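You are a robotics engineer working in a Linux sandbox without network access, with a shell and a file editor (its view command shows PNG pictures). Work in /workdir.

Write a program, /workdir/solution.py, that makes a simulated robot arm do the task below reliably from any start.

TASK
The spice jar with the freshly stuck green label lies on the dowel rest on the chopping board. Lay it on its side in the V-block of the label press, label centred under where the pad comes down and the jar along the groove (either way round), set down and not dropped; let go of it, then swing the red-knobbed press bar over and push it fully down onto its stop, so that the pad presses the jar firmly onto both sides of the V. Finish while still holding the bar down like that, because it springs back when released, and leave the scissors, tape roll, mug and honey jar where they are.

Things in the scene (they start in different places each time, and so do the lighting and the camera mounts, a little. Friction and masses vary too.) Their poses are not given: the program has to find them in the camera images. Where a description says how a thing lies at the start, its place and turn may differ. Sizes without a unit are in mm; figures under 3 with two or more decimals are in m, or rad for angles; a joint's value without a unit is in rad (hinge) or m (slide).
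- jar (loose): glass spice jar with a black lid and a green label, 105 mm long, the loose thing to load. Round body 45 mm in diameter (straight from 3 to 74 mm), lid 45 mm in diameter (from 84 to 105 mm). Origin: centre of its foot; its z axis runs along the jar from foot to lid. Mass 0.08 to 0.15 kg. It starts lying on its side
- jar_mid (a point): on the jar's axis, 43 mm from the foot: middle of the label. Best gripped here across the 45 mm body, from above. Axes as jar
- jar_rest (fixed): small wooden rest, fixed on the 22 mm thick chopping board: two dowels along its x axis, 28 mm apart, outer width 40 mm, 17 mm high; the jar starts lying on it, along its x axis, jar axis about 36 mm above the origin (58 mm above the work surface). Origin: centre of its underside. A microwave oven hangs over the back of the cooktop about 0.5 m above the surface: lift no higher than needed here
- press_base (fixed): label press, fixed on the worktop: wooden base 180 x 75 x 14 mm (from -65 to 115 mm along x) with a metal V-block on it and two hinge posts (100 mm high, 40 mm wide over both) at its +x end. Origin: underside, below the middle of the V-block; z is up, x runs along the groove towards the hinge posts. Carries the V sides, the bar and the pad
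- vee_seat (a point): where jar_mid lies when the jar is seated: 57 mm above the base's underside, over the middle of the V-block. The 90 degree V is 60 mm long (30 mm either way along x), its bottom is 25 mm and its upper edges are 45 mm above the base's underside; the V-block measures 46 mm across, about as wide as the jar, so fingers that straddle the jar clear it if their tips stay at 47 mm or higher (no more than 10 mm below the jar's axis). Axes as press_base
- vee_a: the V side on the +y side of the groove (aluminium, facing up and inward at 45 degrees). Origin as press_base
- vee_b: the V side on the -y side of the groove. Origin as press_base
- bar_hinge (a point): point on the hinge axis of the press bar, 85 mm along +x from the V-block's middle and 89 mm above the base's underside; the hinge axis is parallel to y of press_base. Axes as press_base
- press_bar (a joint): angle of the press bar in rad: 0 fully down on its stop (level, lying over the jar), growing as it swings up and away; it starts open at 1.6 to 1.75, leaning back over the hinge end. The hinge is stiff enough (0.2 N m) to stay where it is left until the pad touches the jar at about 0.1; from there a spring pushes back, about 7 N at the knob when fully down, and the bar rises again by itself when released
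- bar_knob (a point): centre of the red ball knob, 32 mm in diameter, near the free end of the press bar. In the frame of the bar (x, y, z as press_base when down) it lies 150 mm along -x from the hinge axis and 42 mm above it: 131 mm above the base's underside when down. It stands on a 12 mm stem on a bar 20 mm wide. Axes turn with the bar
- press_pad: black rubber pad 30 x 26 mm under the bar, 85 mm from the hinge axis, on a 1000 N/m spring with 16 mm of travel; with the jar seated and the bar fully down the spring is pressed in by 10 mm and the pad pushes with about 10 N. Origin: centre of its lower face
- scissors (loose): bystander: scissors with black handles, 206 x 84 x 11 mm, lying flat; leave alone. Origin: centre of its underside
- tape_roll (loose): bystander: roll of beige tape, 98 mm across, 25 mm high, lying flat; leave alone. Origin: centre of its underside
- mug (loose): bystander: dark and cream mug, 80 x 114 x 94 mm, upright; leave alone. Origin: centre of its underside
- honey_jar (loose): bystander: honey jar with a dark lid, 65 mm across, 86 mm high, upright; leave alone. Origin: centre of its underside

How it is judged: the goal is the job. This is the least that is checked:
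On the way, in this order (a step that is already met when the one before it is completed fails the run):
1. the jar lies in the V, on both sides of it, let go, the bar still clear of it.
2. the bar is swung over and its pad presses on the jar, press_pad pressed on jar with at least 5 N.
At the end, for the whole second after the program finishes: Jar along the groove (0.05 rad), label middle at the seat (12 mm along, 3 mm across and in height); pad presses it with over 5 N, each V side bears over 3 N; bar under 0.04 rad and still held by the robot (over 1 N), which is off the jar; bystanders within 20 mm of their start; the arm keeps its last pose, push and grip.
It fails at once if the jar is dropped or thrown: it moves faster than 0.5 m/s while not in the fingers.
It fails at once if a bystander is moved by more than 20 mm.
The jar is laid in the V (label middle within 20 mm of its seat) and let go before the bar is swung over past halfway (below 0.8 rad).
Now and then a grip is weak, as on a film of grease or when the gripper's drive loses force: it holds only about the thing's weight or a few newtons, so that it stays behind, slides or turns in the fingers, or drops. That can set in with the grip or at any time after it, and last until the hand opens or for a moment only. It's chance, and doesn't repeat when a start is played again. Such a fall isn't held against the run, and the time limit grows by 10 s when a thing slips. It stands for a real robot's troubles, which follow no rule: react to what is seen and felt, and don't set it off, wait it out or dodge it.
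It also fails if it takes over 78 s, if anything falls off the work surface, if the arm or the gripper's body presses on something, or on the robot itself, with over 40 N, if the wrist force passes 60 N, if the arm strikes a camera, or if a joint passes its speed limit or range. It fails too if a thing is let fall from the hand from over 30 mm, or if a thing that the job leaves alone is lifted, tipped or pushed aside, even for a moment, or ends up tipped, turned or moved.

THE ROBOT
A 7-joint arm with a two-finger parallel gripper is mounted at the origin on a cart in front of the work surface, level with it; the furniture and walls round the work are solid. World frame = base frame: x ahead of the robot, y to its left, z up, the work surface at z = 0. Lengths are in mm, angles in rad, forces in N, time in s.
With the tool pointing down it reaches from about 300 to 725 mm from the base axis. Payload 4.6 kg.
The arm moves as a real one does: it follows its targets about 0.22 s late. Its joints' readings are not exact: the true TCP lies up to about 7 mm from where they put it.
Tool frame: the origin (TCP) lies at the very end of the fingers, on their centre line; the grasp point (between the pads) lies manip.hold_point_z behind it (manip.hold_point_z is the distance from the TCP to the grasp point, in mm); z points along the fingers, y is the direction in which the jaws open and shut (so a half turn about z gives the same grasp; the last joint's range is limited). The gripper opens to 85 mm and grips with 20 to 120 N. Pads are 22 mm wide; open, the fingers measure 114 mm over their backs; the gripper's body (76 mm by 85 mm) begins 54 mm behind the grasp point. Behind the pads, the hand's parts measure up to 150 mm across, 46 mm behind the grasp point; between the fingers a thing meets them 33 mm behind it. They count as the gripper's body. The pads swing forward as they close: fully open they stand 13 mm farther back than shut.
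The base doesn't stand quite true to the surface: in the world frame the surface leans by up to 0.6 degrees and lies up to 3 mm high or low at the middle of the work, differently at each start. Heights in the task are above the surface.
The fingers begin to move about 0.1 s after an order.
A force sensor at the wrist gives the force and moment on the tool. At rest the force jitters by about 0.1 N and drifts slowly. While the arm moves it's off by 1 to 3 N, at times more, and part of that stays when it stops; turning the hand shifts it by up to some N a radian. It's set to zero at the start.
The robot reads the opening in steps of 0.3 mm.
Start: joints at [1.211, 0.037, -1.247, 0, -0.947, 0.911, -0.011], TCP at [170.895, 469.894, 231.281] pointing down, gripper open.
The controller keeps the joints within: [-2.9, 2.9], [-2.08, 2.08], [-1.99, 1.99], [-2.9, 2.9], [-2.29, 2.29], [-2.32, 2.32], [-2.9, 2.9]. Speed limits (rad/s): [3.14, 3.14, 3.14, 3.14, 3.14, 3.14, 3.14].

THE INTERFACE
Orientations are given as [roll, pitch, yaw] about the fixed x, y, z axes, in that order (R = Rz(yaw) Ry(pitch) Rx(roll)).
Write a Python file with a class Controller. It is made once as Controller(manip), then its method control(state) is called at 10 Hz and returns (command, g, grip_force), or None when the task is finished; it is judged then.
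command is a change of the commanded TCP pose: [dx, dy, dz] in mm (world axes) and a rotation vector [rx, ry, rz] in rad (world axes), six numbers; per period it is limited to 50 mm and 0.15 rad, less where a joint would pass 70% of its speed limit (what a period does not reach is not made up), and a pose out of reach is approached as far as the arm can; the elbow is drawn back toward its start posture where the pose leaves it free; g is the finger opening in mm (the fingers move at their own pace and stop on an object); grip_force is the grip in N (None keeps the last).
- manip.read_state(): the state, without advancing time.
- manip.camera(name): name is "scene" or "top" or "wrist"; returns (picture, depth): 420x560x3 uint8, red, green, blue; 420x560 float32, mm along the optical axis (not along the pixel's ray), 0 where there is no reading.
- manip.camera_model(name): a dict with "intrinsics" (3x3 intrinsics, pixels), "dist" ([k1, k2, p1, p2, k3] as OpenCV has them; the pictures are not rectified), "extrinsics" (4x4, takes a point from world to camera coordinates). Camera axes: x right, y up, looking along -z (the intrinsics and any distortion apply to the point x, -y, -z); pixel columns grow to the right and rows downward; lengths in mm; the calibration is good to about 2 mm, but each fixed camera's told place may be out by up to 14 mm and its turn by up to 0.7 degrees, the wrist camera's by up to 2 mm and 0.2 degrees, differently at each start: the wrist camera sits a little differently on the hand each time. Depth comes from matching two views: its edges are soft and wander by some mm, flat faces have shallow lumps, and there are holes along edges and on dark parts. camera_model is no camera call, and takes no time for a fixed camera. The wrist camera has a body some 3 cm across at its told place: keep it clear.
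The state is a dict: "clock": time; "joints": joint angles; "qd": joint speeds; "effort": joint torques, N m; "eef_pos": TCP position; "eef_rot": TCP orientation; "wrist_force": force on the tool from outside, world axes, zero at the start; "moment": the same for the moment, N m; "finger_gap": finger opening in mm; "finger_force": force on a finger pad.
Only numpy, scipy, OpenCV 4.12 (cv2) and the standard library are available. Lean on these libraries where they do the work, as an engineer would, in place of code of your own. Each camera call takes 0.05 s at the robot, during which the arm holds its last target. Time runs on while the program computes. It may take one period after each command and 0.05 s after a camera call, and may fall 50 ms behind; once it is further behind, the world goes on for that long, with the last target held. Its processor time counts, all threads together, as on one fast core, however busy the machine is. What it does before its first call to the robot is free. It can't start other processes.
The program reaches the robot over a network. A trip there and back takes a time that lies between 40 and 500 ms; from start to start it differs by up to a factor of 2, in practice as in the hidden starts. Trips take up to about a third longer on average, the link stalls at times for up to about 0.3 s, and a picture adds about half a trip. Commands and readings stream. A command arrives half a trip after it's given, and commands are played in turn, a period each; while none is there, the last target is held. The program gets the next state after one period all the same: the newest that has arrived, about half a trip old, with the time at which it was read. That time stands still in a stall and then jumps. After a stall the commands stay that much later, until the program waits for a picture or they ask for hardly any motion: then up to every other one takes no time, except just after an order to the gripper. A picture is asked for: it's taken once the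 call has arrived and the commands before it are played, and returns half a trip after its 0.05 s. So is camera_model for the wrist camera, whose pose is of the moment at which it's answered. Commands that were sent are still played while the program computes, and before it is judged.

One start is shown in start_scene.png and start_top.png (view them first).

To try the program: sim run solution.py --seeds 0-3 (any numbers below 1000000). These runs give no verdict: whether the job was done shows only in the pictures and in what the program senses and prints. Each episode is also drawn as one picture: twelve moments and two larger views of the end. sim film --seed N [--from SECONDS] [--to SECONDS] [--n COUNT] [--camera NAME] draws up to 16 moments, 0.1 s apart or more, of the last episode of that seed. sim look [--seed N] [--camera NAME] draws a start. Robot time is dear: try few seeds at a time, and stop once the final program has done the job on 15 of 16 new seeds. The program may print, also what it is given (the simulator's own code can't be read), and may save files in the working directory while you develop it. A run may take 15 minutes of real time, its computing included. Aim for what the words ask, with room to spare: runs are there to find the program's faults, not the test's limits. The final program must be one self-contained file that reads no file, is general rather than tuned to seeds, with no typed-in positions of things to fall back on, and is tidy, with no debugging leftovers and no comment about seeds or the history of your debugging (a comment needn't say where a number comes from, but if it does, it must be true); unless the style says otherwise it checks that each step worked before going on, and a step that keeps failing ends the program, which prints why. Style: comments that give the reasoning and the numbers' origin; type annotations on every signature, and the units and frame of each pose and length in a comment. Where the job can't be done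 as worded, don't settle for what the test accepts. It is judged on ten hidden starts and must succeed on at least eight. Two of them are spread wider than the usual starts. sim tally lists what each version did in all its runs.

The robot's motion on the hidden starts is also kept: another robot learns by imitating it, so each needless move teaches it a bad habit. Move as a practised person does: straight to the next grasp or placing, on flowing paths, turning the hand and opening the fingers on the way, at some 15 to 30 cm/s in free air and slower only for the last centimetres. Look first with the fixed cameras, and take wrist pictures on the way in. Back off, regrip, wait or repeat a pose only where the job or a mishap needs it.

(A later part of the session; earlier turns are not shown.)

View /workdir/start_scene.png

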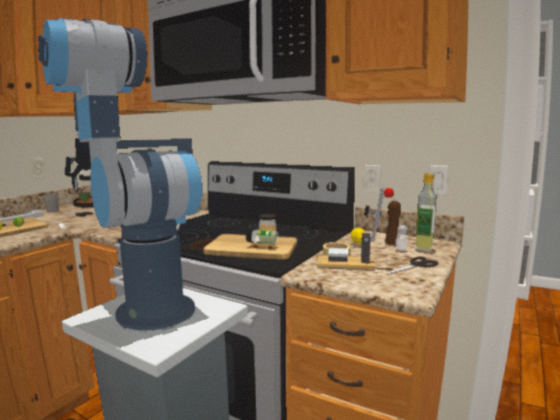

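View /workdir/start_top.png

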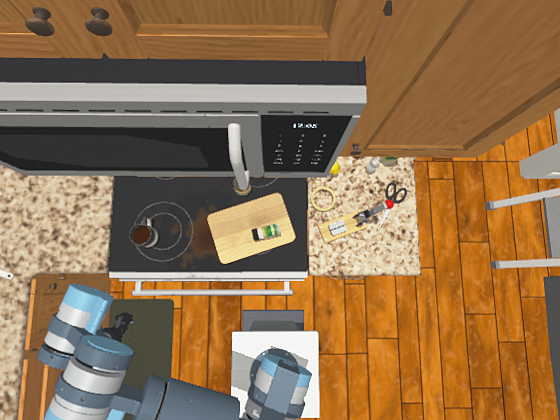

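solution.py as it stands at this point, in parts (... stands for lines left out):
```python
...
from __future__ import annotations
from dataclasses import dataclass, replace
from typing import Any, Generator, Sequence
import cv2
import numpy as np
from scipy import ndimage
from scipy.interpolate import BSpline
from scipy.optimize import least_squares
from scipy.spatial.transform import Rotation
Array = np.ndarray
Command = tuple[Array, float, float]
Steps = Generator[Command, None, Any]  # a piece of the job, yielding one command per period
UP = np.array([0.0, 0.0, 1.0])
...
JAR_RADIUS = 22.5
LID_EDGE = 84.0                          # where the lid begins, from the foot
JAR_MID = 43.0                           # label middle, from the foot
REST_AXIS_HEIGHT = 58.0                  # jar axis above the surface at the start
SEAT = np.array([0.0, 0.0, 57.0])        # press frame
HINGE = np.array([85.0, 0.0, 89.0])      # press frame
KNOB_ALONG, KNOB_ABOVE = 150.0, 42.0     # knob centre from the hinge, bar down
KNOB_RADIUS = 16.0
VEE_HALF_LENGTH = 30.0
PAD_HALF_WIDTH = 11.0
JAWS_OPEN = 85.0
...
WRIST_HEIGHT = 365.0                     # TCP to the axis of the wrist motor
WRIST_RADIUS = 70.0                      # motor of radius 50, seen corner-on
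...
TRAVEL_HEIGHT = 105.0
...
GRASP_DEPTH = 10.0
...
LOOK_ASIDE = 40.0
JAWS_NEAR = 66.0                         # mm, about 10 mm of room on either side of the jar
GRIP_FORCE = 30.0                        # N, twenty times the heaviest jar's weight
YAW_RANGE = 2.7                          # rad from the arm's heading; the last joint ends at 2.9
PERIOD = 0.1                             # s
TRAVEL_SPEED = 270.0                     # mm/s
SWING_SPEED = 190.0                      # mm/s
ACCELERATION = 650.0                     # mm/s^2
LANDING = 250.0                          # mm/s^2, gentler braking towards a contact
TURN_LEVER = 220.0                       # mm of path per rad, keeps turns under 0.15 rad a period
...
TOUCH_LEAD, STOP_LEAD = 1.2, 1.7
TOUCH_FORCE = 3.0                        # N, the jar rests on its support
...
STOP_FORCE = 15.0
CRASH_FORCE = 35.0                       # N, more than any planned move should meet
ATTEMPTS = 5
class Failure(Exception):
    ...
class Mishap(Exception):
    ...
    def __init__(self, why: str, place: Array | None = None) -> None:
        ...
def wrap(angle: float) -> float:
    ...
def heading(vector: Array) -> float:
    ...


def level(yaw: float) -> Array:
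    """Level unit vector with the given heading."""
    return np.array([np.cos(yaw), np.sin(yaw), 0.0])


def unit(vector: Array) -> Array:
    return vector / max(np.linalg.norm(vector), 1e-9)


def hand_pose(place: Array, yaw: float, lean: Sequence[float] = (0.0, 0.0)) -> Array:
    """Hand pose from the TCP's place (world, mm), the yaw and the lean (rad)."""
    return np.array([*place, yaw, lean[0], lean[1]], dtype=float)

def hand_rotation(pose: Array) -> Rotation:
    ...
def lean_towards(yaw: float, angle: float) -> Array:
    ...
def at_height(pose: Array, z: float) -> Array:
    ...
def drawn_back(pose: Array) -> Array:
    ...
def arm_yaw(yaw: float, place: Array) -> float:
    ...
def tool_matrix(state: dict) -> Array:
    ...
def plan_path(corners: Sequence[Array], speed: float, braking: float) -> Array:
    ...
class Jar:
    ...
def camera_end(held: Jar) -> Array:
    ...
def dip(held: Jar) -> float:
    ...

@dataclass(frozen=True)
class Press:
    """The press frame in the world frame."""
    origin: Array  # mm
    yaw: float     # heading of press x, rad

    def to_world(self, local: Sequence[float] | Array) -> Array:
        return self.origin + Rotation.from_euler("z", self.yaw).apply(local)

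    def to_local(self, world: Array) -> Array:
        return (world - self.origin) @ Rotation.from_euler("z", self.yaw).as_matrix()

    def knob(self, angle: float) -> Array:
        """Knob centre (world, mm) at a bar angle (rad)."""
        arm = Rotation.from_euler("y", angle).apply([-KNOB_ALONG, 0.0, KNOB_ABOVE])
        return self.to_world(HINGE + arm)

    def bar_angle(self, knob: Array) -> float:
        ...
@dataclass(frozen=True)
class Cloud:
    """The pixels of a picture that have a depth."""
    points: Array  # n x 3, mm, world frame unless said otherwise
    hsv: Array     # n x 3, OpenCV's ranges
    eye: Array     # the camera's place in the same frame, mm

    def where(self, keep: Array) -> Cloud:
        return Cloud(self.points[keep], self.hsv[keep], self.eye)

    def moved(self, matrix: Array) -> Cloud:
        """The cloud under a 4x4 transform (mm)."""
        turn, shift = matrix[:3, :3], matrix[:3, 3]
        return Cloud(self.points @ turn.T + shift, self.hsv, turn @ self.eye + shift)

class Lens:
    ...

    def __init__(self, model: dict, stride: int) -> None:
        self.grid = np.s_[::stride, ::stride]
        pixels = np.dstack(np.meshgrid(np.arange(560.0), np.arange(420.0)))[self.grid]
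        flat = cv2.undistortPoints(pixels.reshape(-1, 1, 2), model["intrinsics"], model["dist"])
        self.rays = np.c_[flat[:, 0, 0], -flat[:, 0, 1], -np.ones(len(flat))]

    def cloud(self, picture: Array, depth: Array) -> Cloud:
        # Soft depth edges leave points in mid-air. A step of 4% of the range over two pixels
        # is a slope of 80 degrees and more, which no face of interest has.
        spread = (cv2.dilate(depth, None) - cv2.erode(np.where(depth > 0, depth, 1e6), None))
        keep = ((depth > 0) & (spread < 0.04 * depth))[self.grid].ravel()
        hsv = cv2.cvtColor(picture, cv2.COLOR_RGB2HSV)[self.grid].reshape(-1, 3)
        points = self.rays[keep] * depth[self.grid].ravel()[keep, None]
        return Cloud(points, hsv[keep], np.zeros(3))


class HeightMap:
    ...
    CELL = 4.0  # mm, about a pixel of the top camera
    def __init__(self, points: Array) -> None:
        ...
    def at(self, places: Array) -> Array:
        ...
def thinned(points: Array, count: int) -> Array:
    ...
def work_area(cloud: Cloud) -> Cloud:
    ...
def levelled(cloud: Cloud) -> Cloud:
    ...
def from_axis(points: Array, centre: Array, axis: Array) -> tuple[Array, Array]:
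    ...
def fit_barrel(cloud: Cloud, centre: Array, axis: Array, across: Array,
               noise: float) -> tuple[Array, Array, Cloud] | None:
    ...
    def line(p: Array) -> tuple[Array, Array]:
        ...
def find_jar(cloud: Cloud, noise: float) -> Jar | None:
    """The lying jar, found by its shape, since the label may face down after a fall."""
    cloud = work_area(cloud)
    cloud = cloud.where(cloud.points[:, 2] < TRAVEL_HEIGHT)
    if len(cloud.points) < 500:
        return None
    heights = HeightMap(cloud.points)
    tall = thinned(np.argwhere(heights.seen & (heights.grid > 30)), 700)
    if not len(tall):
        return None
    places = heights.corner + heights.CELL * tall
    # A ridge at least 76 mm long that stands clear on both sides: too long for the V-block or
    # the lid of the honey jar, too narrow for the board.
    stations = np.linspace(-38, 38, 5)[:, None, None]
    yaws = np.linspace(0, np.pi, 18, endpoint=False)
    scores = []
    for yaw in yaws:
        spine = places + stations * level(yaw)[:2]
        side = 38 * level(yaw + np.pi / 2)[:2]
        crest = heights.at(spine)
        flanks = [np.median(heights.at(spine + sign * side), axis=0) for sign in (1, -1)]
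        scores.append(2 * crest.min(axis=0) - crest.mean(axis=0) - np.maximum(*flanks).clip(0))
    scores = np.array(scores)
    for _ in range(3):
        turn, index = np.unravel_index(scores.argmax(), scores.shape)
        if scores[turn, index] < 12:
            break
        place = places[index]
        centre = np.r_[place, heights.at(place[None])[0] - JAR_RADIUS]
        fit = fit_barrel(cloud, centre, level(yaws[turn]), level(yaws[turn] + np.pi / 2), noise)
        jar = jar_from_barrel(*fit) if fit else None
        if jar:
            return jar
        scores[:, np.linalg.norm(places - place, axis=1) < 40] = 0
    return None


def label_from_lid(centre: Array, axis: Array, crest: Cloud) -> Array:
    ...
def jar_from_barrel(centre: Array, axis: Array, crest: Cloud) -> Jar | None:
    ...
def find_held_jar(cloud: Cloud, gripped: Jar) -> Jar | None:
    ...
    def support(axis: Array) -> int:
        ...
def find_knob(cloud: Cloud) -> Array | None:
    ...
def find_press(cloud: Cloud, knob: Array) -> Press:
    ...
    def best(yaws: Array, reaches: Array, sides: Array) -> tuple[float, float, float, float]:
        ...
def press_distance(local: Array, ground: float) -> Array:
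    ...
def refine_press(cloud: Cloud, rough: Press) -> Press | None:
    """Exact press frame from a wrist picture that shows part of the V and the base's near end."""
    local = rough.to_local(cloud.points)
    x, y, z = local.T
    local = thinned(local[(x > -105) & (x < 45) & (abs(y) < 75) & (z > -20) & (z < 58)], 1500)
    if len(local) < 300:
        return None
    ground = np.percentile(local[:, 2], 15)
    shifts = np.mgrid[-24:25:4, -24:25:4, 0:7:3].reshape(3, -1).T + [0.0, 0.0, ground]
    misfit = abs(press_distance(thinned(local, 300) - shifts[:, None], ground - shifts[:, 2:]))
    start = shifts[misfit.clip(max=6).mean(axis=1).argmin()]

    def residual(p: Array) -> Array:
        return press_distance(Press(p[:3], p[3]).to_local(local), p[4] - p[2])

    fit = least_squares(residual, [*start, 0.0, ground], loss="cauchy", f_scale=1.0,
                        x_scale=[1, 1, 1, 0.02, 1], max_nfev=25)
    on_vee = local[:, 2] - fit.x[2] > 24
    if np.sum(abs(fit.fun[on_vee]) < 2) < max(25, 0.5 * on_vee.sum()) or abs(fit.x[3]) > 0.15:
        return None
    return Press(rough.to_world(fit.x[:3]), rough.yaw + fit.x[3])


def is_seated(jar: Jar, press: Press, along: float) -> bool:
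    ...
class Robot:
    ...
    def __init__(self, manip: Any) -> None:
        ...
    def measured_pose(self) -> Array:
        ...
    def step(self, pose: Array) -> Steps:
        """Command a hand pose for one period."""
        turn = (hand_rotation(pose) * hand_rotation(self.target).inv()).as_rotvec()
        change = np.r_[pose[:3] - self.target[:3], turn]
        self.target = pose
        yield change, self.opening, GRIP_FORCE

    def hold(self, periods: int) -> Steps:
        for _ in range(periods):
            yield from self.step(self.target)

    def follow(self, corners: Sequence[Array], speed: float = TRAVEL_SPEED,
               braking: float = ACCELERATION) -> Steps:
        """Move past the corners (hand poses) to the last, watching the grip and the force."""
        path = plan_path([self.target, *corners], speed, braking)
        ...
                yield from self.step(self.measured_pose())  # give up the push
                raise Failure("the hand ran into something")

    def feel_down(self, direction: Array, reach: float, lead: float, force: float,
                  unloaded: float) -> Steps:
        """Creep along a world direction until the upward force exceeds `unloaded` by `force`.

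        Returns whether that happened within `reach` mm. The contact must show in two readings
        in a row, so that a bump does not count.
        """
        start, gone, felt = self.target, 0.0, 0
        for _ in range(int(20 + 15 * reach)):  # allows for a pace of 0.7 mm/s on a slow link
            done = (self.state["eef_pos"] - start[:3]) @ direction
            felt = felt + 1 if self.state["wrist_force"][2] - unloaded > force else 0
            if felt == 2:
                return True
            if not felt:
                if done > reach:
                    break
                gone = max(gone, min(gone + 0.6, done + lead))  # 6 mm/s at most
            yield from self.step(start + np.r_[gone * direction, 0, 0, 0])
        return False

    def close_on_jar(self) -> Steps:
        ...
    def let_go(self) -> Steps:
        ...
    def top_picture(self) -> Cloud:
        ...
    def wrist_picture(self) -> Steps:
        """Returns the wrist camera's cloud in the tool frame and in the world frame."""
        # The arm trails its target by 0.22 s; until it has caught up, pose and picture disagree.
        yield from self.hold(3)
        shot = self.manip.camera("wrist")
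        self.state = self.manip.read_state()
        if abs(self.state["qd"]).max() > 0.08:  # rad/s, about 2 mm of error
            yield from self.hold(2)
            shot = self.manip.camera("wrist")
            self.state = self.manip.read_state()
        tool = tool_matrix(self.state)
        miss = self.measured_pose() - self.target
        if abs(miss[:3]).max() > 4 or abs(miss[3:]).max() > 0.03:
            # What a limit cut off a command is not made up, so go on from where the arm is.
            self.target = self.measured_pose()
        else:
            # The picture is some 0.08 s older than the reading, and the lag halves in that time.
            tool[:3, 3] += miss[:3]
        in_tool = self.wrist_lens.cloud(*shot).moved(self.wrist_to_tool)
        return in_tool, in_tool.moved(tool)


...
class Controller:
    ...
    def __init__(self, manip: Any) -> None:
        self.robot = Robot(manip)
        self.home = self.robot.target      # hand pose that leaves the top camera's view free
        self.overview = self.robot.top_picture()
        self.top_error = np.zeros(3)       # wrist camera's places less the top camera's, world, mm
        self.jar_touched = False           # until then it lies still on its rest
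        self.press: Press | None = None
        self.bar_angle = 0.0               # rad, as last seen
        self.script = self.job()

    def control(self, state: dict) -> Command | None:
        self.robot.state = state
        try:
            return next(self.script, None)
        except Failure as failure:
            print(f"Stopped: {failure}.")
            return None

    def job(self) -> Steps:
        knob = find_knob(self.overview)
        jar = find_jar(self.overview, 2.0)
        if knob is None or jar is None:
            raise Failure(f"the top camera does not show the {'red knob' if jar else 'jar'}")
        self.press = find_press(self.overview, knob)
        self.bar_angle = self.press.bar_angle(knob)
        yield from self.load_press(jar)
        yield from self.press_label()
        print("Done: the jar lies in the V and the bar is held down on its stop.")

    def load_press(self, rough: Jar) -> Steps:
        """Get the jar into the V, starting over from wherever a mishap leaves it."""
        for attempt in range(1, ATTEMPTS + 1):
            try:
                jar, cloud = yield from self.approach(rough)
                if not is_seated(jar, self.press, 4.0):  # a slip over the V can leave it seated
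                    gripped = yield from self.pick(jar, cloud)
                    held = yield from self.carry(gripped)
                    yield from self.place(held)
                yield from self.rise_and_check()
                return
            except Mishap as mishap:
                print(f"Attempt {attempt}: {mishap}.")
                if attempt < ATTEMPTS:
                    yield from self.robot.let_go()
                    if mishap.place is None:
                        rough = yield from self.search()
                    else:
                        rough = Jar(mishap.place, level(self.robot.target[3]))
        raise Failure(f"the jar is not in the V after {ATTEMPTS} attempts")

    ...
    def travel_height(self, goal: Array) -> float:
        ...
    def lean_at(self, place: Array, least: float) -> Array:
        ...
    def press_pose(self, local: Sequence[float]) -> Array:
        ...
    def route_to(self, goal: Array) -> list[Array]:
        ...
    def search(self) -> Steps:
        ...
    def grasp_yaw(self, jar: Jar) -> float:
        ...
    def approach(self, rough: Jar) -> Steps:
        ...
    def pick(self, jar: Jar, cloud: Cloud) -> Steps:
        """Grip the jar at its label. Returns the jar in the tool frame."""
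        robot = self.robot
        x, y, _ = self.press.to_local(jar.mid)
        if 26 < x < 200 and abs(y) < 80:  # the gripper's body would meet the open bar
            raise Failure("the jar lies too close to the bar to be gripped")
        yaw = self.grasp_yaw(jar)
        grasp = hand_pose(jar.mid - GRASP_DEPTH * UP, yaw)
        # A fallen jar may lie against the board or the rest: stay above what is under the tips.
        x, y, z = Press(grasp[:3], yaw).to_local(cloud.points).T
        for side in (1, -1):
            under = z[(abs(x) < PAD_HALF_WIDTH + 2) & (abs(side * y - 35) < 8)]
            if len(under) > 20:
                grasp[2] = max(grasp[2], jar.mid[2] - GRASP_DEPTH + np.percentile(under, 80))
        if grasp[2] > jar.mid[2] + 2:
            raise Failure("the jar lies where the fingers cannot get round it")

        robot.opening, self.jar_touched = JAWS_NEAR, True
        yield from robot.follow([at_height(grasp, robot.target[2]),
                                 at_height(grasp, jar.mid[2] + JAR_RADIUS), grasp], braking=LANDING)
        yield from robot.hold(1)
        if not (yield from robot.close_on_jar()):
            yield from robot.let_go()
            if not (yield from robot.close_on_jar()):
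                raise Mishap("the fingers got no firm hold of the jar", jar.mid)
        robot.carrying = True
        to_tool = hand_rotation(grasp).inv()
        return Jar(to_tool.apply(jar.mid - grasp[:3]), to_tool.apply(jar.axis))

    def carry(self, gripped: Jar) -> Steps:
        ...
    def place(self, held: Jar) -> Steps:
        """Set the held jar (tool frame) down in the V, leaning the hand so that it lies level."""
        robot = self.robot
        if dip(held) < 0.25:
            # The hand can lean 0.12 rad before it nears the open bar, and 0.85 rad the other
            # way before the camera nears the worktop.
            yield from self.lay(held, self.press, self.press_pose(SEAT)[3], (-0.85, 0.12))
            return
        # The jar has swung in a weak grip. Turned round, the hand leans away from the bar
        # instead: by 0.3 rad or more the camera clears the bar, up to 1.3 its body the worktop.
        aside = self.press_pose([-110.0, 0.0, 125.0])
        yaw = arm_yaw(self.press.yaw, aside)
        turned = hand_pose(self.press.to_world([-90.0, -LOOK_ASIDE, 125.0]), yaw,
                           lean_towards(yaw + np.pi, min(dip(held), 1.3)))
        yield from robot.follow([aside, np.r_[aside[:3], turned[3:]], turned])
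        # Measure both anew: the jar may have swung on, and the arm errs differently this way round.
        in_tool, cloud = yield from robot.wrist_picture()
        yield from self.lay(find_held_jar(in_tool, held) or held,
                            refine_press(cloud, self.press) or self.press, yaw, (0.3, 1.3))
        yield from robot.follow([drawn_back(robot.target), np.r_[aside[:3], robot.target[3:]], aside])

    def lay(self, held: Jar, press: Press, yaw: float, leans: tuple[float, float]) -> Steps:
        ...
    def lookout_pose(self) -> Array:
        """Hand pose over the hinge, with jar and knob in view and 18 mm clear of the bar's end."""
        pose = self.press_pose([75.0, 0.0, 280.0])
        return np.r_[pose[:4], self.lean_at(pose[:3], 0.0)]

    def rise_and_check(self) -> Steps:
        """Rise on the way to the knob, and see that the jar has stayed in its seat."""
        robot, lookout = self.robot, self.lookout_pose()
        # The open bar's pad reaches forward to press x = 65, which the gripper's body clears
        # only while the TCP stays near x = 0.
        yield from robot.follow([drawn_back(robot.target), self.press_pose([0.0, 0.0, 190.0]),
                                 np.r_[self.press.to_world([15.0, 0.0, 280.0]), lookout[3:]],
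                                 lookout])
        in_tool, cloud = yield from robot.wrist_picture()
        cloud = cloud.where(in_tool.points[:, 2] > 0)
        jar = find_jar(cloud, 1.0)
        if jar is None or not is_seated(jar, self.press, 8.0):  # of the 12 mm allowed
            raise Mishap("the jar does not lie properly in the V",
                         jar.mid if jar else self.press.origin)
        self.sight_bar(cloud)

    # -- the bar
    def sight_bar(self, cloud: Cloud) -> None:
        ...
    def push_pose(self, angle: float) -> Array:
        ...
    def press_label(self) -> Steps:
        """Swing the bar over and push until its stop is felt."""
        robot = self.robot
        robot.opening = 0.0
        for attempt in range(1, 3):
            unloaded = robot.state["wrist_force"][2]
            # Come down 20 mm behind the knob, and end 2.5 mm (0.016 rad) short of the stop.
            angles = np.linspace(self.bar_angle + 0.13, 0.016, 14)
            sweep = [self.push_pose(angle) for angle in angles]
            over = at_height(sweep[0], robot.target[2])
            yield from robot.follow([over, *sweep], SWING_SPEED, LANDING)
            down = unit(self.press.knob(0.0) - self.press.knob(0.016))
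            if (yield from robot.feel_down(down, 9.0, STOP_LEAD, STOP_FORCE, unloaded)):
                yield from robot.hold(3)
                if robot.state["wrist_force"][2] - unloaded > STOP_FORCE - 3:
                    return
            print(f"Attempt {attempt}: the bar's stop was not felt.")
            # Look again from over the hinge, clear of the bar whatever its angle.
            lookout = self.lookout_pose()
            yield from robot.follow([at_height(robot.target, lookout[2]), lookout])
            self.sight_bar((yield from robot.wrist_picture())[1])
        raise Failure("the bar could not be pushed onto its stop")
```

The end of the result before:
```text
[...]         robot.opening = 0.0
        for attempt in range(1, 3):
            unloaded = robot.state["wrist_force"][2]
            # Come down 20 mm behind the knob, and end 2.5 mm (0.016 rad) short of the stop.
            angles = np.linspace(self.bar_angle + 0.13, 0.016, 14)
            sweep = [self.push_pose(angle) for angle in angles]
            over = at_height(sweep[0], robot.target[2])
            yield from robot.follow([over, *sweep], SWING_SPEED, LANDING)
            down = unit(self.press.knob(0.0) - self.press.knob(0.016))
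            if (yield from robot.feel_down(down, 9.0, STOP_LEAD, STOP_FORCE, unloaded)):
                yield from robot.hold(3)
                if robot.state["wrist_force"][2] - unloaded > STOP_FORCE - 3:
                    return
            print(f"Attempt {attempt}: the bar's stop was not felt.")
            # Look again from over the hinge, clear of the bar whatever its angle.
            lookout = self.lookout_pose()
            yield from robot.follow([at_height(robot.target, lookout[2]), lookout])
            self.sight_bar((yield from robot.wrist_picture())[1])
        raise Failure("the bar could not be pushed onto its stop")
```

```bash
cd /workdir; python3 - <<'E'
s=open('solution.py').read()
def rep(a,b):
    global s
    assert s.count(a)==1,(s.count(a),a)
    s=s.replace(a,b)
def between(a,b,new):
    global s
    i=s.index(a);j=s.index(b,i);s=s[:i]+new+s[j:]
between("        yield from self.hold(3)\n        shot","        tool = tool_matrix(self.state)",'''        for _ in range(3):
            yield from self.hold(3)
            shot = self.manip.camera("wrist")
            self.state = self.manip.read_state()
            if abs(self.state["qd"]).max() < 0.04:  # rad/s, under 3 mm still to go
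                break
''')
rep("        self.overview = self.robot.top_picture()\n","        self.overview: Cloud | None = None # the top camera's first picture\n".replace("None #","None  #"))
between("        self.home = ","    def control(",'''        self.home = self.robot.target       # hand pose that leaves the top camera's view free
        self.overview: Cloud | None = None  # the top camera's first picture
        self.top_error = np.zeros(3)        # wrist camera's places less top camera's, world, mm
        self.jar_touched = False            # until then it lies still on its rest
        self.press: Press | None = None
        self.bar_angle = 0.0                # rad, as last seen
        self.script = self.job()

''')
rep("""    def control(self, state: dict) -> Command | None:
""","""    def control(self, state: dict) -> Command | None:
        \"\"\"The next command, or None once the job is done or has failed.\"\"\"
""")
rep("""    def job(self) -> Steps:
""","""    def job(self) -> Steps:
        \"\"\"Survey the scene, load the press and work it.\"\"\"
        self.overview = self.robot.top_picture()
""")
rep('''        yield from self.load_press(jar)
        yield from self.press_label()
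        print("Done: the jar lies in the V and the bar is held down on its stop.")
''','''        offset = yield from self.load_press(jar)
        push = yield from self.press_label()
        print(f"Done: the label lies {abs(offset):.1f} mm from the middle of the V, and the bar "
              f"is held on its stop with {push:.0f} N.")
''')
rep('''        """Get the jar into the V, starting over from wherever a mishap leaves it."""''','''        """Get the jar into the V, starting over from wherever a mishap leaves it.

        Returns the label's offset along the groove (mm).
        """''')
rep("                yield from self.rise_and_check()\n                return\n","                return (yield from self.rise_and_check())\n")
rep('''        """Rise on the way to the knob, and see that the jar has stayed in its seat."""''','''        """Rise towards the knob and check the jar. Returns its offset along the groove (mm)."""''')
rep("press x = 65,","press x = 68,")
rep("in view and 18 mm clear of the bar's end","in view and 19 mm above the knob's arc")
rep("""        self.sight_bar(cloud)

""","""        # The seated jar marks the groove's centre line, in the same picture as the knob.
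        along, across, _ = self.press.to_local(jar.mid)
        self.press = replace(self.press, origin=self.press.to_world([0.0, across, 0.0]))
        self.sight_bar(cloud)
        return float(along)

""")
rep('''"""Swing the bar over and push until its stop is felt."""''','''"""Swing the bar over and push until its stop is felt. Returns the push (N)."""''')
rep("""                if robot.state["wrist_force"][2] - unloaded > STOP_FORCE - 3:
                    return
""","""                push = robot.state["wrist_force"][2] - unloaded
                if push > STOP_FORCE - 3:
                    return float(push)
""")
rep("np.mgrid[-24:25:4, -24:25:4, 0:7:3]","np.mgrid[-28:29:4, -28:29:4, 0:7:3]")
rep("    ground = np.percentile(local[:, 2], 15)\n","    ground = np.percentile(local[:, 2], 15)\n    # A coarse search first, over about twice the error that the top camera leaves (mm).\n")
rep("""    on_vee = local""","""    # Trust the fit only if most of what stands above the base lies on the V's faces.
    on_vee = local""")
rep("""        x, y, z = Press(grasp[:3], yaw).to_local(cloud.points).T
""","""        x, y, z = hand_rotation(grasp).inv().apply(cloud.points - grasp[:3]).T  # tool frame
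""")
rep("jar.mid[2] - GRASP_DEPTH + np.percentile(under, 80))","jar.mid[2] - GRASP_DEPTH - np.percentile(under, 20))")
rep("def unit(vector: Array) -> Array:\n",'def unit(vector: Array) -> Array:\n    """The vector scaled to length 1; a null vector stays null."""\n')
rep("    def to_world(self, local: Sequence[float] | Array) -> Array:\n",'    def to_world(self, local: Sequence[float] | Array) -> Array:\n        """Press frame points in the world frame (mm)."""\n')
rep("    def to_local(self, world: Array) -> Array:\n",'    def to_local(self, world: Array) -> Array:\n        """World points in the press frame (mm)."""\n')
rep("    def where(self, keep: Array) -> Cloud:\n",'    def where(self, keep: Array) -> Cloud:\n        """The part picked by a mask."""\n')
rep("    def cloud(self, picture: Array, depth: Array) -> Cloud:\n",'    def cloud(self, picture: Array, depth: Array) -> Cloud:\n        """Camera frame cloud (mm) of an RGB picture and its depth."""\n')
rep("    def hold(self, periods: int) -> Steps:\n",'    def hold(self, periods: int) -> Steps:\n        """Keep the target for some periods."""\n')
rep("""        Returns whether that happened within `reach` mm. The contact must show in two readings
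        in a row, so that a bump does not count.""","""        Returns whether that happened within `reach` mm; the target runs at most `lead` mm ahead
        of the readings. The contact must show twice in a row, so that a bump does not count.""")
rep("""        yield from robot.follow([drawn_back(robot.target), np.r_[aside[:3], robot.target[3:]], aside])""","""        yield from robot.follow([drawn_back(robot.target), np.r_[aside[:3], robot.target[3:]],
                                 aside])""")
rep("# Measure both anew: the jar may have swung on, and the arm errs differently this way round.","# Measure both anew: the jar may have swung on, and the arm errs differently like this.")
open('solution.py','w').write(s)
E
awk 'length>100' solution.py; sed -n '1,/^class Controller/p' solution.py; sim run solution.py --seeds 100-107
```

```text
"""Lay the spice jar in the label press, swing the bar over and hold it down on its stop.

The top camera gives rough places; wrist pictures on the way in give exact ones. The jar is
gripped from above and set down by feel. The bar is pushed by its knob with the shut fingers:
unlike a grip on the knob, a push cannot fight the hinge and does not depend on friction.

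Units are mm, rad, N and s throughout. Frames:
  world  the robot's base: x ahead, y to the left, z up.
  tool   origin at the TCP, z along the fingers, y across the jaws; the camera is on the +x side.
  press  origin under the V-block's middle, x along the groove towards the hinge, z up.
A hand pose is [x, y, z, yaw, lean_x, lean_y] in the world frame: the TCP's place, the heading of
tool x with the fingers pointing down, and a level rotation vector that then leans the hand.
"""
from __future__ import annotations

from dataclasses import dataclass, replace
from typing import Any, Generator, Sequence

import cv2
import numpy as np
from scipy import ndimage
from scipy.interpolate import BSpline
from scipy.optimize import least_squares
from scipy.spatial.transform import Rotation

Array = np.ndarray
Command = tuple[Array, float, float]
Steps = Generator[Command, None, Any]  # a piece of the job, yielding one command per period

UP = np.array([0.0, 0.0, 1.0])

# Sizes from the task description (mm, rad).
JAR_RADIUS = 22.5
LID_EDGE = 84.0                          # where the lid begins, from the foot
JAR_MID = 43.0                           # label middle, from the foot
REST_AXIS_HEIGHT = 58.0                  # jar axis above the surface at the start
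SEAT = np.array([0.0, 0.0, 57.0])        # press frame
HINGE = np.array([85.0, 0.0, 89.0])      # press frame
KNOB_ALONG, KNOB_ABOVE = 150.0, 42.0     # knob centre from the hinge, bar down
KNOB_RADIUS = 16.0
VEE_HALF_LENGTH = 30.0
PAD_HALF_WIDTH = 11.0
JAWS_OPEN = 85.0

# The arm's wrist, measured in the top camera's depth picture (mm).
WRIST_HEIGHT = 365.0                     # TCP to the axis of the wrist motor
WRIST_RADIUS = 70.0                      # motor of radius 50, seen corner-on

# TCP height for travel (mm above the surface). Open fingertips then pass 24 mm over the mug,
# and the wrist motor's top 23 mm under the microwave, whose underside measures 543 mm.
TRAVEL_HEIGHT = 105.0
# TCP below the jar's axis (mm). At a 45 mm opening the tips stand 2 to 3 mm behind the TCP,
# which keeps them within the 10 mm that clear the V-block.
GRASP_DEPTH = 10.0
# A held jar hides the V from straight above, so the hand comes in this far to the side (mm).
LOOK_ASIDE = 40.0
JAWS_NEAR = 66.0                         # mm, about 10 mm of room on either side of the jar
GRIP_FORCE = 30.0                        # N, twenty times the heaviest jar's weight
YAW_RANGE = 2.7                          # rad from the arm's heading; the last joint ends at 2.9

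PERIOD = 0.1                             # s
TRAVEL_SPEED = 270.0                     # mm/s
SWING_SPEED = 190.0                      # mm/s
ACCELERATION = 650.0                     # mm/s^2
LANDING = 250.0                          # mm/s^2, gentler braking towards a contact
TURN_LEVER = 220.0                       # mm of path per rad, keeps turns under 0.15 rad a period

# Feeling for a contact, the target leads the last reading by at most this much (mm). The arm
# measures about 15 N/mm downwards, so the force stays under 25 N however late the readings are.
TOUCH_LEAD, STOP_LEAD = 1.2, 1.7
TOUCH_FORCE = 3.0                        # N, the jar rests on its support
# The bar's spring (7 N) and hinge (0.2 N m / 150 mm) take 8.3 N and the sensor may be 3 N off;
# anything beyond that is borne by the stop.
STOP_FORCE = 15.0
CRASH_FORCE = 35.0                       # N, more than any planned move should meet
ATTEMPTS = 5


class Failure(Exception):
    """The job cannot go on."""


class Mishap(Exception):
    """The jar is not where it should be; `place` (world, mm) is where to look for it, if known."""

    def __init__(self, why: str, place: Array | None = None) -> None:
        super().__init__(why)
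        self.place = place


# ---------------------------------------------------------------------------- geometry

def wrap(angle: float) -> float:
    """The same angle within -pi..pi."""
    return (angle + np.pi) % (2 * np.pi) - np.pi


def heading(vector: Array) -> float:
    """Angle of a world vector about z, from x."""
    return float(np.arctan2(vector[1], vector[0]))


def level(yaw: float) -> Array:
    """Level unit vector with the given heading."""
    return np.array([np.cos(yaw), np.sin(yaw), 0.0])


def unit(vector: Array) -> Array:
    """The vector scaled to length 1; a null vector stays null."""
    return vector / max(np.linalg.norm(vector), 1e-9)


def hand_pose(place: Array, yaw: float, lean: Sequence[float] = (0.0, 0.0)) -> Array:
    """Hand pose from the TCP's place (world, mm), the yaw and the lean (rad)."""
    return np.array([*place, yaw, lean[0], lean[1]], dtype=float)


def hand_rotation(pose: Array) -> Rotation:
    """Tool to world rotation of a hand pose."""
    return Rotation.from_rotvec([*pose[4:], 0.0]) * Rotation.from_euler("xz", [np.pi, pose[3]])


def lean_towards(yaw: float, angle: float) -> Array:
    """The lean that tips the wrist by `angle` (rad) towards the world heading `yaw`."""
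    return angle * level(yaw + np.pi / 2)[:2]


def at_height(pose: Array, z: float) -> Array:
    """The same hand pose with the TCP at world height z (mm)."""
    return np.r_[pose[:2], z, pose[3:]]


def drawn_back(pose: Array) -> Array:
    """The hand pose 45 mm back along the fingers, where their tips are past a jar they held."""
    return pose + np.r_[hand_rotation(pose).apply([0.0, 0.0, -45.0]), 0, 0, 0]


def arm_yaw(yaw: float, place: Array) -> float:
    """The turn of `yaw` within half a revolution of the arm's heading at `place` (world, mm)."""
    return heading(place) + wrap(yaw - heading(place))


def tool_matrix(state: dict) -> Array:
    """4x4 tool to world transform (mm) of a reading."""
    matrix = np.eye(4)
    matrix[:3, :3] = Rotation.from_euler("xyz", state["eef_rot"]).as_matrix()
    matrix[:3, 3] = state["eef_pos"]
    return matrix


def plan_path(corners: Sequence[Array], speed: float, braking: float) -> Array:
    """Hand poses, one per period, from rest to rest along a curve that rounds off the corners."""
    degree = min(2, len(corners) - 1)
    knots = np.r_[np.zeros(degree), np.linspace(0, 1, len(corners) - degree + 1), np.ones(degree)]
    curve = BSpline(knots, np.array(corners), degree)(np.linspace(0, 1, 300))
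    chords = np.diff(curve, axis=0) * np.r_[1, 1, 1, np.full(3, TURN_LEVER)]
    lengths = np.linalg.norm(chords, axis=1) + 1e-9
    bend = np.linalg.norm(np.diff(chords / lengths[:, None], axis=0), axis=1) / lengths[1:]
    along = np.r_[0, np.cumsum(lengths)]
    # Squared speeds: capped in bends, then by what can be gained before and lost after a point.
    cap = np.r_[0, np.minimum(speed ** 2, ACCELERATION / (bend + 1e-9)), 0]
    gain = 2 * ACCELERATION * along
    squared = np.minimum(np.minimum.accumulate(cap - gain) + gain,
                         np.minimum.accumulate((cap + gain)[::-1])[::-1] - gain)
    speeds = np.sqrt(np.minimum(squared, 2 * braking * (along[-1] - along)).clip(0))
    times = np.r_[0, np.cumsum(2 * lengths / (speeds[1:] + speeds[:-1] + 1e-9))]
    ticks = np.linspace(0, times[-1], int(np.ceil(times[-1] / PERIOD)) + 1)[1:]
    return np.column_stack([np.interp(ticks, times, column) for column in curve.T])


@dataclass(frozen=True)
class Jar:
    """The jar in the world frame, or in the tool frame where that is said."""
    mid: Array   # label middle, mm
    axis: Array  # unit vector from foot to lid


def camera_end(held: Jar) -> Array:
    """Axis of a held jar (tool frame) towards the end on the camera's side, or the hanging end."""
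    return held.axis * np.sign(held.axis @ [2.0, 0.0, 1.0])


def dip(held: Jar) -> float:
    """Angle (rad) by which that end of a held jar (tool frame) has swung away from the hand."""
    end = camera_end(held)
    return float(np.arctan2(end[2], end[0]))


@dataclass(frozen=True)
class Press:
    """The press frame in the world frame."""
    origin: Array  # mm
    yaw: float     # heading of press x, rad

    def to_world(self, local: Sequence[float] | Array) -> Array:
        """Press frame points in the world frame (mm)."""
        return self.origin + Rotation.from_euler("z", self.yaw).apply(local)

    def to_local(self, world: Array) -> Array:
        """World points in the press frame (mm)."""
        return (world - self.origin) @ Rotation.from_euler("z", self.yaw).as_matrix()

    def knob(self, angle: float) -> Array:
        """Knob centre (world, mm) at a bar angle (rad)."""
        arm = Rotation.from_euler("y", angle).apply([-KNOB_ALONG, 0.0, KNOB_ABOVE])
        return self.to_world(HINGE + arm)

    def bar_angle(self, knob: Array) -> float:
        """Bar angle (rad) for a knob centre (world, mm)."""
        arm = self.to_local(knob) - HINGE
        return float(np.arctan2(arm[2], -arm[0]) - np.arctan2(KNOB_ABOVE, KNOB_ALONG))


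# ---------------------------------------------------------------------------- perception

@dataclass(frozen=True)
class Cloud:
    """The pixels of a picture that have a depth."""
    points: Array  # n x 3, mm, world frame unless said otherwise
    hsv: Array     # n x 3, OpenCV's ranges
    eye: Array     # the camera's place in the same frame, mm

    def where(self, keep: Array) -> Cloud:
        """The part picked by a mask."""
        return Cloud(self.points[keep], self.hsv[keep], self.eye)

    def moved(self, matrix: Array) -> Cloud:
        """The cloud under a 4x4 transform (mm)."""
        turn, shift = matrix[:3, :3], matrix[:3, 3]
        return Cloud(self.points @ turn.T + shift, self.hsv, turn @ self.eye + shift)


class Lens:
    """Turns one camera's pictures into clouds in that camera's frame."""

    def __init__(self, model: dict, stride: int) -> None:
        self.grid = np.s_[::stride, ::stride]
        pixels = np.dstack(np.meshgrid(np.arange(560.0), np.arange(420.0)))[self.grid]
        flat = cv2.undistortPoints(pixels.reshape(-1, 1, 2), model["intrinsics"], model["dist"])
        self.rays = np.c_[flat[:, 0, 0], -flat[:, 0, 1], -np.ones(len(flat))]

    def cloud(self, picture: Array, depth: Array) -> Cloud:
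        """Camera frame cloud (mm) of an RGB picture and its depth."""
        # Soft depth edges leave points in mid-air. A step of 4% of the range over two pixels
        # is a slope of 80 degrees and more, which no face of interest has.
        spread = (cv2.dilate(depth, None) - cv2.erode(np.where(depth > 0, depth, 1e6), None))
        keep = ((depth > 0) & (spread < 0.04 * depth))[self.grid].ravel()
        hsv = cv2.cvtColor(picture, cv2.COLOR_RGB2HSV)[self.grid].reshape(-1, 3)
        points = self.rays[keep] * depth[self.grid].ravel()[keep, None]
        return Cloud(points, hsv[keep], np.zeros(3))


class HeightMap:
    """Highest point in each cell of a level grid (world, mm); empty cells copy the nearest."""
    CELL = 4.0  # mm, about a pixel of the top camera

    def __init__(self, points: Array) -> None:
        self.corner = points[:, :2].min(axis=0)
        cells = np.rint((points[:, :2] - self.corner) / self.CELL).astype(int)
        grid = np.full(cells.max(axis=0) + 1, -np.inf)
        np.maximum.at(grid, tuple(cells.T), points[:, 2])
        self.seen = np.isfinite(grid)
        nearest = ndimage.distance_transform_edt(~self.seen, return_distances=False,
                                                 return_indices=True)
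        self.grid = grid[tuple(nearest)]

    def at(self, places: Array) -> Array:
        """Heights under world places (..., 2 or 3)."""
        cells = (places[..., :2] - self.corner) / self.CELL
        return ndimage.map_coordinates(self.grid, np.moveaxis(cells, -1, 0), order=1,
                                       mode="nearest")


def thinned(points: Array, count: int) -> Array:
    """About `count` of the points at most, to bound the computing time."""
    return points[::max(1, len(points) // count)]


def work_area(cloud: Cloud) -> Cloud:
    """What lies on or over the work surface within the arm's reach (300 to 725 mm, plus a jar)."""
    x, y, z = cloud.points.T
    return cloud.where((x > 250) & (np.hypot(x, y) < 790) & (z > -45))


def levelled(cloud: Cloud) -> Cloud:
    """A fixed camera's cloud with the work surface brought to z = 0, taking out its tilt error."""
    points = work_area(cloud).points
    points = thinned(points[points[:, 2] < 45], 4000)
    if len(points) < 500:
        raise Failure("the top camera does not see the work surface")
    terms = np.c_[points[:, :2], np.ones(len(points))]
    plane = np.array([0.0, 0.0, np.median(points[:, 2])])
    for band in (12.0, 8.0, 5.0, 5.0):  # mm, narrowing to shed the board and the things on it
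        flat = abs(points[:, 2] - terms @ plane) < band
        plane = np.linalg.lstsq(terms[flat], points[flat, 2], rcond=None)[0]
    shear = np.eye(4)
    shear[2, [0, 1, 3]] = -plane
    return cloud.moved(shear)


def from_axis(points: Array, centre: Array, axis: Array) -> tuple[Array, Array]:
    """Distances (mm) of points along a line and away from it."""
    along = (points - centre) @ axis
    return along, np.linalg.norm(points - centre - along[:, None] * axis, axis=1)


def fit_barrel(cloud: Cloud, centre: Array, axis: Array, across: Array,
               noise: float) -> tuple[Array, Array, Cloud] | None:
    """Fit the jar's barrel near a guess. Returns a point on its axis, the axis and its crest.

    Only the side that faces the camera is used, as supports and fingers touch the flanks
    (which lie along `across`). The crest is the middle strip of that side; it is narrow enough
    to run between the hinge posts. `noise` is the depth noise in mm.
    """
    normal = unit(np.cross(axis, across))
    normal *= np.sign((cloud.eye - centre) @ normal)

    def line(p: Array) -> tuple[Array, Array]:
        return centre + p[0] * across + p[1] * normal, unit(axis + p[2] * across + p[3] * normal)

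    cloud = cloud.where(np.linalg.norm(cloud.points - centre, axis=1) < 100)
    params = np.zeros(4)
    for band in (12.0, 6.0, 3.0 * noise):  # mm round the barrel's skin
        along, radius = from_axis(cloud.points, *line(params))
        facing = (cloud.points - line(params)[0]) @ normal - along * (line(params)[1] @ normal)
        skin = cloud.where((abs(radius - JAR_RADIUS) < band) & (facing > 8))
        if len(skin.points) < 60:
            return None
        sample = thinned(skin.points, 400)
        params = least_squares(lambda p: from_axis(sample, *line(p))[1] - JAR_RADIUS, params,
                               loss="soft_l1", f_scale=noise, x_scale=[1, 1, 0.03, 0.03],
                               max_nfev=8).x
    centre, axis = line(params)
< truncated lines 334-400 >
...ol frame."""
    across = np.array([0.0, 1.0, 0.0])
    # Between the fingers, and short of the palm, which is 52 mm behind the TCP.
    cloud = cloud.where((abs(cloud.points[:, 1]) < 19) & (cloud.points[:, 2] > -46)
                        & (np.linalg.norm(cloud.points - gripped.mid, axis=1) < 90))
    sample = thinned(cloud.points, 500)

    def support(axis: Array) -> int:
        return int(np.sum(abs(from_axis(sample, gripped.mid, axis)[1] - JAR_RADIUS) < 4))

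    # In a weak grip the jar swings about the line through the pads.
    swings = Rotation.from_rotvec(np.outer(np.linspace(-1.6, 1.6, 33), across))
    fit = fit_barrel(cloud, gripped.mid, max(swings.apply(gripped.axis), key=support), across, 1.0)
    if not fit:
        return None
    centre, axis, crest = fit
    low, high = np.percentile((crest.points - centre) @ axis, [0.5, 99.5])
    if high - low < 40:
        return None
    # The hand hides one end, so measure from the one that points to the camera's side.
    if camera_end(gripped) @ gripped.axis > 0:
        return Jar(label_from_lid(centre, axis, crest), axis)
    return Jar(centre + axis * (low + JAR_MID), axis)


def find_knob(cloud: Cloud) -> Array | None:
    """Centre of the red knob (world, mm), which is always between 115 and 262 mm high."""
    cloud = work_area(cloud)
    hue, saturation, value = cloud.hsv.T
    z = cloud.points[:, 2]
    red = cloud.points[((hue < 6) | (hue > 172)) & (saturation > 150) & (value > 50)
                       & (z > 105) & (z < 290)]
    if len(red) < 5:
        return None
    face = np.median(red, axis=0)
    # The median of a ball's visible half lies 0.7 radii in front of its centre.
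    guess = face + 0.7 * KNOB_RADIUS * unit(face - cloud.eye)
    if len(red) < 100:  # too few pixels to show the curvature
        return guess
    return least_squares(lambda centre: np.linalg.norm(red - centre, axis=1) - KNOB_RADIUS,
                         guess, loss="cauchy", max_nfev=10).x


def find_press(cloud: Cloud, knob: Array) -> Press:
    """Rough press frame: the outline of base and V-block, tried all round the open bar's knob."""
    near = np.linalg.norm(cloud.points[:, :2] - knob[:2], axis=1) < 280
    heights = HeightMap(cloud.points[near & (abs(cloud.points[:, 2] - 20) < 40)])
    x, y = np.mgrid[-80:56:6, -48:49:6].reshape(2, -1).astype(float)  # press frame, mm
    model = 14.0 * ((x > -65) & (abs(y) < 37.5)) + 22.0 * ((abs(x) < 30) & (abs(y) < 23))
    model = unit(model - model.mean())

    def best(yaws: Array, reaches: Array, sides: Array) -> tuple[float, float, float, float]:
        """Correlation, yaw and the knob's x and y in the press frame, for the best of a grid."""
        yaw, reach, side = (a.reshape(-1, 1) for a in np.meshgrid(yaws, reaches, sides))
        offsets = (x - reach + 1j * (y - side)) * np.exp(1j * yaw)
        seen = heights.at(knob[:2] + np.dstack([offsets.real, offsets.imag]))
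        seen -= seen.mean(axis=1, keepdims=True)
        match = seen @ model / (np.linalg.norm(seen, axis=1) + 1e-9)
        i = match.argmax()
        return match[i], yaw[i, 0], reach[i, 0], side[i, 0]

    # With the bar at 1.6 to 1.75 rad the knob stands 131 to 153 mm along press x.
    _, yaw, reach, _ = best(np.radians(np.arange(-180, 180, 4)), np.arange(126, 160, 8), [0.0])
    match, yaw, reach, side = best(yaw + np.radians(np.arange(-4, 4.1, 1)),
                                   reach + np.arange(-6, 7, 3), np.arange(-6, 7, 2))
    if match < 0.6:
        raise Failure("the top camera shows no V-block beside the red knob")
    return Press(np.r_[knob[:2], 0.0] - reach * level(yaw) - side * level(yaw + np.pi / 2), yaw)


def press_distance(local: Array, ground: float) -> Array:
    """Signed distance (mm) of press frame points from worktop, base and V-block."""
    x, y, z = local[..., 0], abs(local[..., 1]), local[..., 2]
    base = np.maximum(np.maximum(-65 - x, y - 37.5), z - 14)
    vee = np.maximum(np.maximum(abs(x) - VEE_HALF_LENGTH, y - 23),
                     np.maximum(z - 25 - y, z - 65 + y) / np.sqrt(2))
    return np.minimum(np.minimum(base, vee), z - ground)


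def refine_press(cloud: Cloud, rough: Press) -> Press | None:
    """Exact press frame from a wrist picture that shows part of the V and the base's near end."""
    local = rough.to_local(cloud.points)
    x, y, z = local.T
    local = thinned(local[(x > -105) & (x < 45) & (abs(y) < 75) & (z > -20) & (z < 58)], 1500)
    if len(local) < 300:
        return None
    ground = np.percentile(local[:, 2], 15)
    # A coarse search first, over about twice the error that the top camera leaves (mm).
    shifts = np.mgrid[-28:29:4, -28:29:4, 0:7:3].reshape(3, -1).T + [0.0, 0.0, ground]
    misfit = abs(press_distance(thinned(local, 300) - shifts[:, None], ground - shifts[:, 2:]))
    start = shifts[misfit.clip(max=6).mean(axis=1).argmin()]

    def residual(p: Array) -> Array:
        return press_distance(Press(p[:3], p[3]).to_local(local), p[4] - p[2])

    fit = least_squares(residual, [*start, 0.0, ground], loss="cauchy", f_scale=1.0,
                        x_scale=[1, 1, 1, 0.02, 1], max_nfev=25)
    # Trust the fit only if most of what stands above the base lies on the V's faces.
    on_vee = local[:, 2] - fit.x[2] > 24
    if np.sum(abs(fit.fun[on_vee]) < 2) < max(25, 0.5 * on_vee.sum()) or abs(fit.x[3]) > 0.15:
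        return None
    return Press(rough.to_world(fit.x[:3]), rough.yaw + fit.x[3])


def is_seated(jar: Jar, press: Press, along: float) -> bool:
    """Whether the jar lies in the V with its label within `along` mm of the middle.

    A jar cannot come to rest slightly off across the V, so the other limits only allow for the
    error between two pictures.
    """
    offset = press.to_local(jar.mid) - SEAT
    skew = np.linalg.norm(np.cross(jar.axis, level(press.yaw)))
    return bool(np.all(abs(offset) < [along, 6.0, 6.0]) and skew < 0.12)


# ---------------------------------------------------------------------------- the robot

class Robot:
    """Streams paths, works the gripper, feels for contacts and takes pictures."""

    def __init__(self, manip: Any) -> None:
        self.manip = manip
        top, wrist = manip.camera_model("top"), manip.camera_model("wrist")
        self.state = manip.read_state()
        self.top_lens, self.wrist_lens = Lens(top, 1), Lens(wrist, 2)
        self.top_to_world = np.linalg.inv(top["extrinsics"])
        # Taken once at rest, so that later pictures need no further trip over the network.
        self.wrist_to_tool = np.linalg.inv(wrist["extrinsics"] @ tool_matrix(self.state))
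        self.target = self.measured_pose()  # the hand pose last commanded
        self.opening = JAWS_OPEN            # mm
        self.carrying = False

    def measured_pose(self) -> Array:
        """The hand pose of the newest reading."""
        matrix = tool_matrix(self.state)
        swing = np.cross(UP, -matrix[:3, 2])
        lean = unit(swing) * np.arctan2(np.linalg.norm(swing), -matrix[2, 2])
        yaw = heading(Rotation.from_rotvec(-lean).apply(matrix[:3, 0]))
        return hand_pose(matrix[:3, 3], arm_yaw(yaw, matrix[:3, 3]), lean)

    def step(self, pose: Array) -> Steps:
        """Command a hand pose for one period."""
        turn = (hand_rotation(pose) * hand_rotation(self.target).inv()).as_rotvec()
        change = np.r_[pose[:3] - self.target[:3], turn]
        self.target = pose
        yield change, self.opening, GRIP_FORCE

    def hold(self, periods: int) -> Steps:
        """Keep the target for some periods."""
        for _ in range(periods):
            yield from self.step(self.target)

    def follow(self, corners: Sequence[Array], speed: float = TRAVEL_SPEED,
               braking: float = ACCELERATION) -> Steps:
        """Move past the corners (hand poses) to the last, watching the grip and the force."""
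        path = plan_path([self.target, *corners], speed, braking)
        for index, pose in enumerate(path):
            yield from self.step(pose)
            # Fingers that close far inside the jar's 45 mm have lost it.
            if self.carrying and self.state["finger_gap"] < 30:
                place = self.state["eef_pos"].copy()
                for fraction in np.arange(1, 4):  # brake along the path over three periods
                    at = min(index + fraction - fraction ** 2 / 6, len(path) - 1)
                    yield from self.step(np.array(
                        [np.interp(at, np.arange(len(path)), column) for column in path.T]))
                raise Mishap("the jar slipped out of the fingers", place)
            if np.linalg.norm(self.state["wrist_force"]) > CRASH_FORCE:
                yield from self.step(self.measured_pose())  # give up the push
                raise Failure("the hand ran into something")

    def feel_down(self, direction: Array, reach: float, lead: float, force: float,
                  unloaded: float) -> Steps:
        """Creep along a world direction until the upward force exceeds `unloaded` by `force`.

        Returns whether that happened within `reach` mm; the target runs at most `lead` mm ahead
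        of the readings. The contact must show twice in a row, so that a bump does not count.
        """
        start, gone, felt = self.target, 0.0, 0
        for _ in range(int(20 + 15 * reach)):  # allows for a pace of 0.7 mm/s on a slow link
            done = (self.state["eef_pos"] - start[:3]) @ direction
            felt = felt + 1 if self.state["wrist_force"][2] - unloaded > force else 0
            if felt == 2:
                return True
            if not felt:
                if done > reach:
                    break
                gone = max(gone, min(gone + 0.6, done + lead))  # 6 mm/s at most
            yield from self.step(start + np.r_[gone * direction, 0, 0, 0])
        return False

    def close_on_jar(self) -> Steps:
        """Shut the fingers; returns whether they hold something of the jar's width firmly."""
        self.opening = 0.0
        touching = set()  # times of the readings in which the fingers stood at the jar
        for _ in range(25):
            yield from self.hold(1)
            gap = self.state["finger_gap"]
            if gap < 38 or len(touching) > 2:
                break
            if gap < 49:
                if self.state["finger_force"] > 0.7 * GRIP_FORCE:
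                    return True
                touching.add(self.state["clock"])
        return False

    def let_go(self) -> Steps:
        """Open the fingers and wait until they are clear of the jar."""
        self.opening, self.carrying = JAWS_NEAR, False
        for _ in range(25):
            yield from self.hold(1)
            if self.state["finger_gap"] > 2 * JAR_RADIUS + 5:
                return
        raise Failure("the fingers do not open")

    def top_picture(self) -> Cloud:
        """World cloud from the top camera, with heights above the work surface."""
        return levelled(self.top_lens.cloud(*self.manip.camera("top")).moved(self.top_to_world))

    def wrist_picture(self) -> Steps:
        """Returns the wrist camera's cloud in the tool frame and in the world frame."""
        # The arm trails its target by 0.22 s; until it has caught up, pose and picture disagree.
        for _ in range(3):
            yield from self.hold(3)
            shot = self.manip.camera("wrist")
            self.state = self.manip.read_state()
            if abs(self.state["qd"]).max() < 0.04:  # rad/s, under 3 mm still to go
                break
        tool = tool_matrix(self.state)
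        miss = self.measured_pose() - self.target
        if abs(miss[:3]).max() > 4 or abs(miss[3:]).max() > 0.03:
            # What a limit cut off a command is not made up, so go on from where the arm is.
            self.target = self.measured_pose()
        else:
            # The picture is some 0.08 s older than the reading, and the lag halves in that time.
            tool[:3, 3] += miss[:3]
        in_tool = self.wrist_lens.cloud(*shot).moved(self.wrist_to_tool)
        return in_tool, in_tool.moved(tool)


# ---------------------------------------------------------------------------- the job

class Controller:
seed 100: ran (18.86 s, 0.13 s of it while the program computed)
  peaks (forces smoothed over 0.04 s; joint_speed as a share of its limit): {'wrist_N': 23.41, 'joint_speed': 0.32}
  printed:
    Done: the label lies 1.4 mm from the middle of the V, and the bar is held on its stop with 22 N.
seed 101: ran (18.79 s, 0.14 s of it while the program computed)
  peaks (forces smoothed over 0.04 s; joint_speed as a share of its limit): {'wrist_N': 23.93, 'joint_speed': 0.24}
  printed:
    Done: the label lies 1.3 mm from the middle of the V, and the bar is held on its stop with 22 N.
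seed 102: ran (19.11 s, 0.16 s of it while the program computed)
  peaks (forces smoothed over 0.04 s; joint_speed as a share of its limit): {'wrist_N': 22.0, 'joint_speed': 0.25}
  printed:
    Done: the label lies 1.2 mm from the middle of the V, and the bar is held on its stop with 21 N.
seed 103: ran (18.77 s, 0.08 s of it while the program computed)
  peaks (forces smoothed over 0.04 s; joint_speed as a share of its limit): {'wrist_N': 27.24, 'joint_speed': 0.28}
  printed:
    Done: the label lies 1.4 mm from the middle of the V, and the bar is held on its stop with 25 N.
seed 104: ran (19.37 s, 0.13 s of it while the program computed)
  peaks (forces smoothed over 0.04 s; joint_speed as a share of its limit): {'wrist_N': 27.7, 'joint_speed': 0.21}
  printed:
    Done: the label lies 1.2 mm from the middle of the V, and the bar is held on its stop with 25 N.
seed 105: ran (19.29 s, 0.13 s of it while the program computed)
  peaks (forces smoothed over 0.04 s; joint_speed as a share of its limit): {'wrist_N': 23.08, 'joint_speed': 0.28}
  printed:
    Done: the label lies 2.4 mm from the middle of the V, and the bar is held on its stop with 22 N.
seed 106: ran (20.29 s, 0.18 s of it while the program computed)
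  peaks (forces smoothed over 0.04 s; joint_speed as a share of its limit): {'wrist_N': 24.23, 'joint_speed': 0.34}
  printed:
    Done: the label lies 1.5 mm from the middle of the V, and the bar is held on its stop with 23 N.
seed 107: ran (18.33 s, 0.14 s of it while the program computed)
  peaks (forces smoothed over 0.04 s; joint_speed as a share of its limit): {'wrist_N': 22.04, 'joint_speed': 0.31}
  printed:
    Done: the label lies 1.2 mm from the middle of the V, and the bar is held on its stop with 21 N.
seed 100 drawn, picture: /workdir/pics/film_39_100.png
seed 101 drawn, picture: /workdir/pics/film_39_101.png
seed 102 drawn, picture: /workdir/pics/film_39_102.png
seed 103 drawn, picture: /workdir/pics/film_39_103.png
seed 104 drawn, picture: /workdir/pics/film_39_104.png
seed 105 drawn, picture: /workdir/pics/film_39_105.png
seed 106 drawn, picture: /workdir/pics/film_39_106.png
seed 107 drawn, picture: /workdir/pics/film_39_107.png
8 run
```

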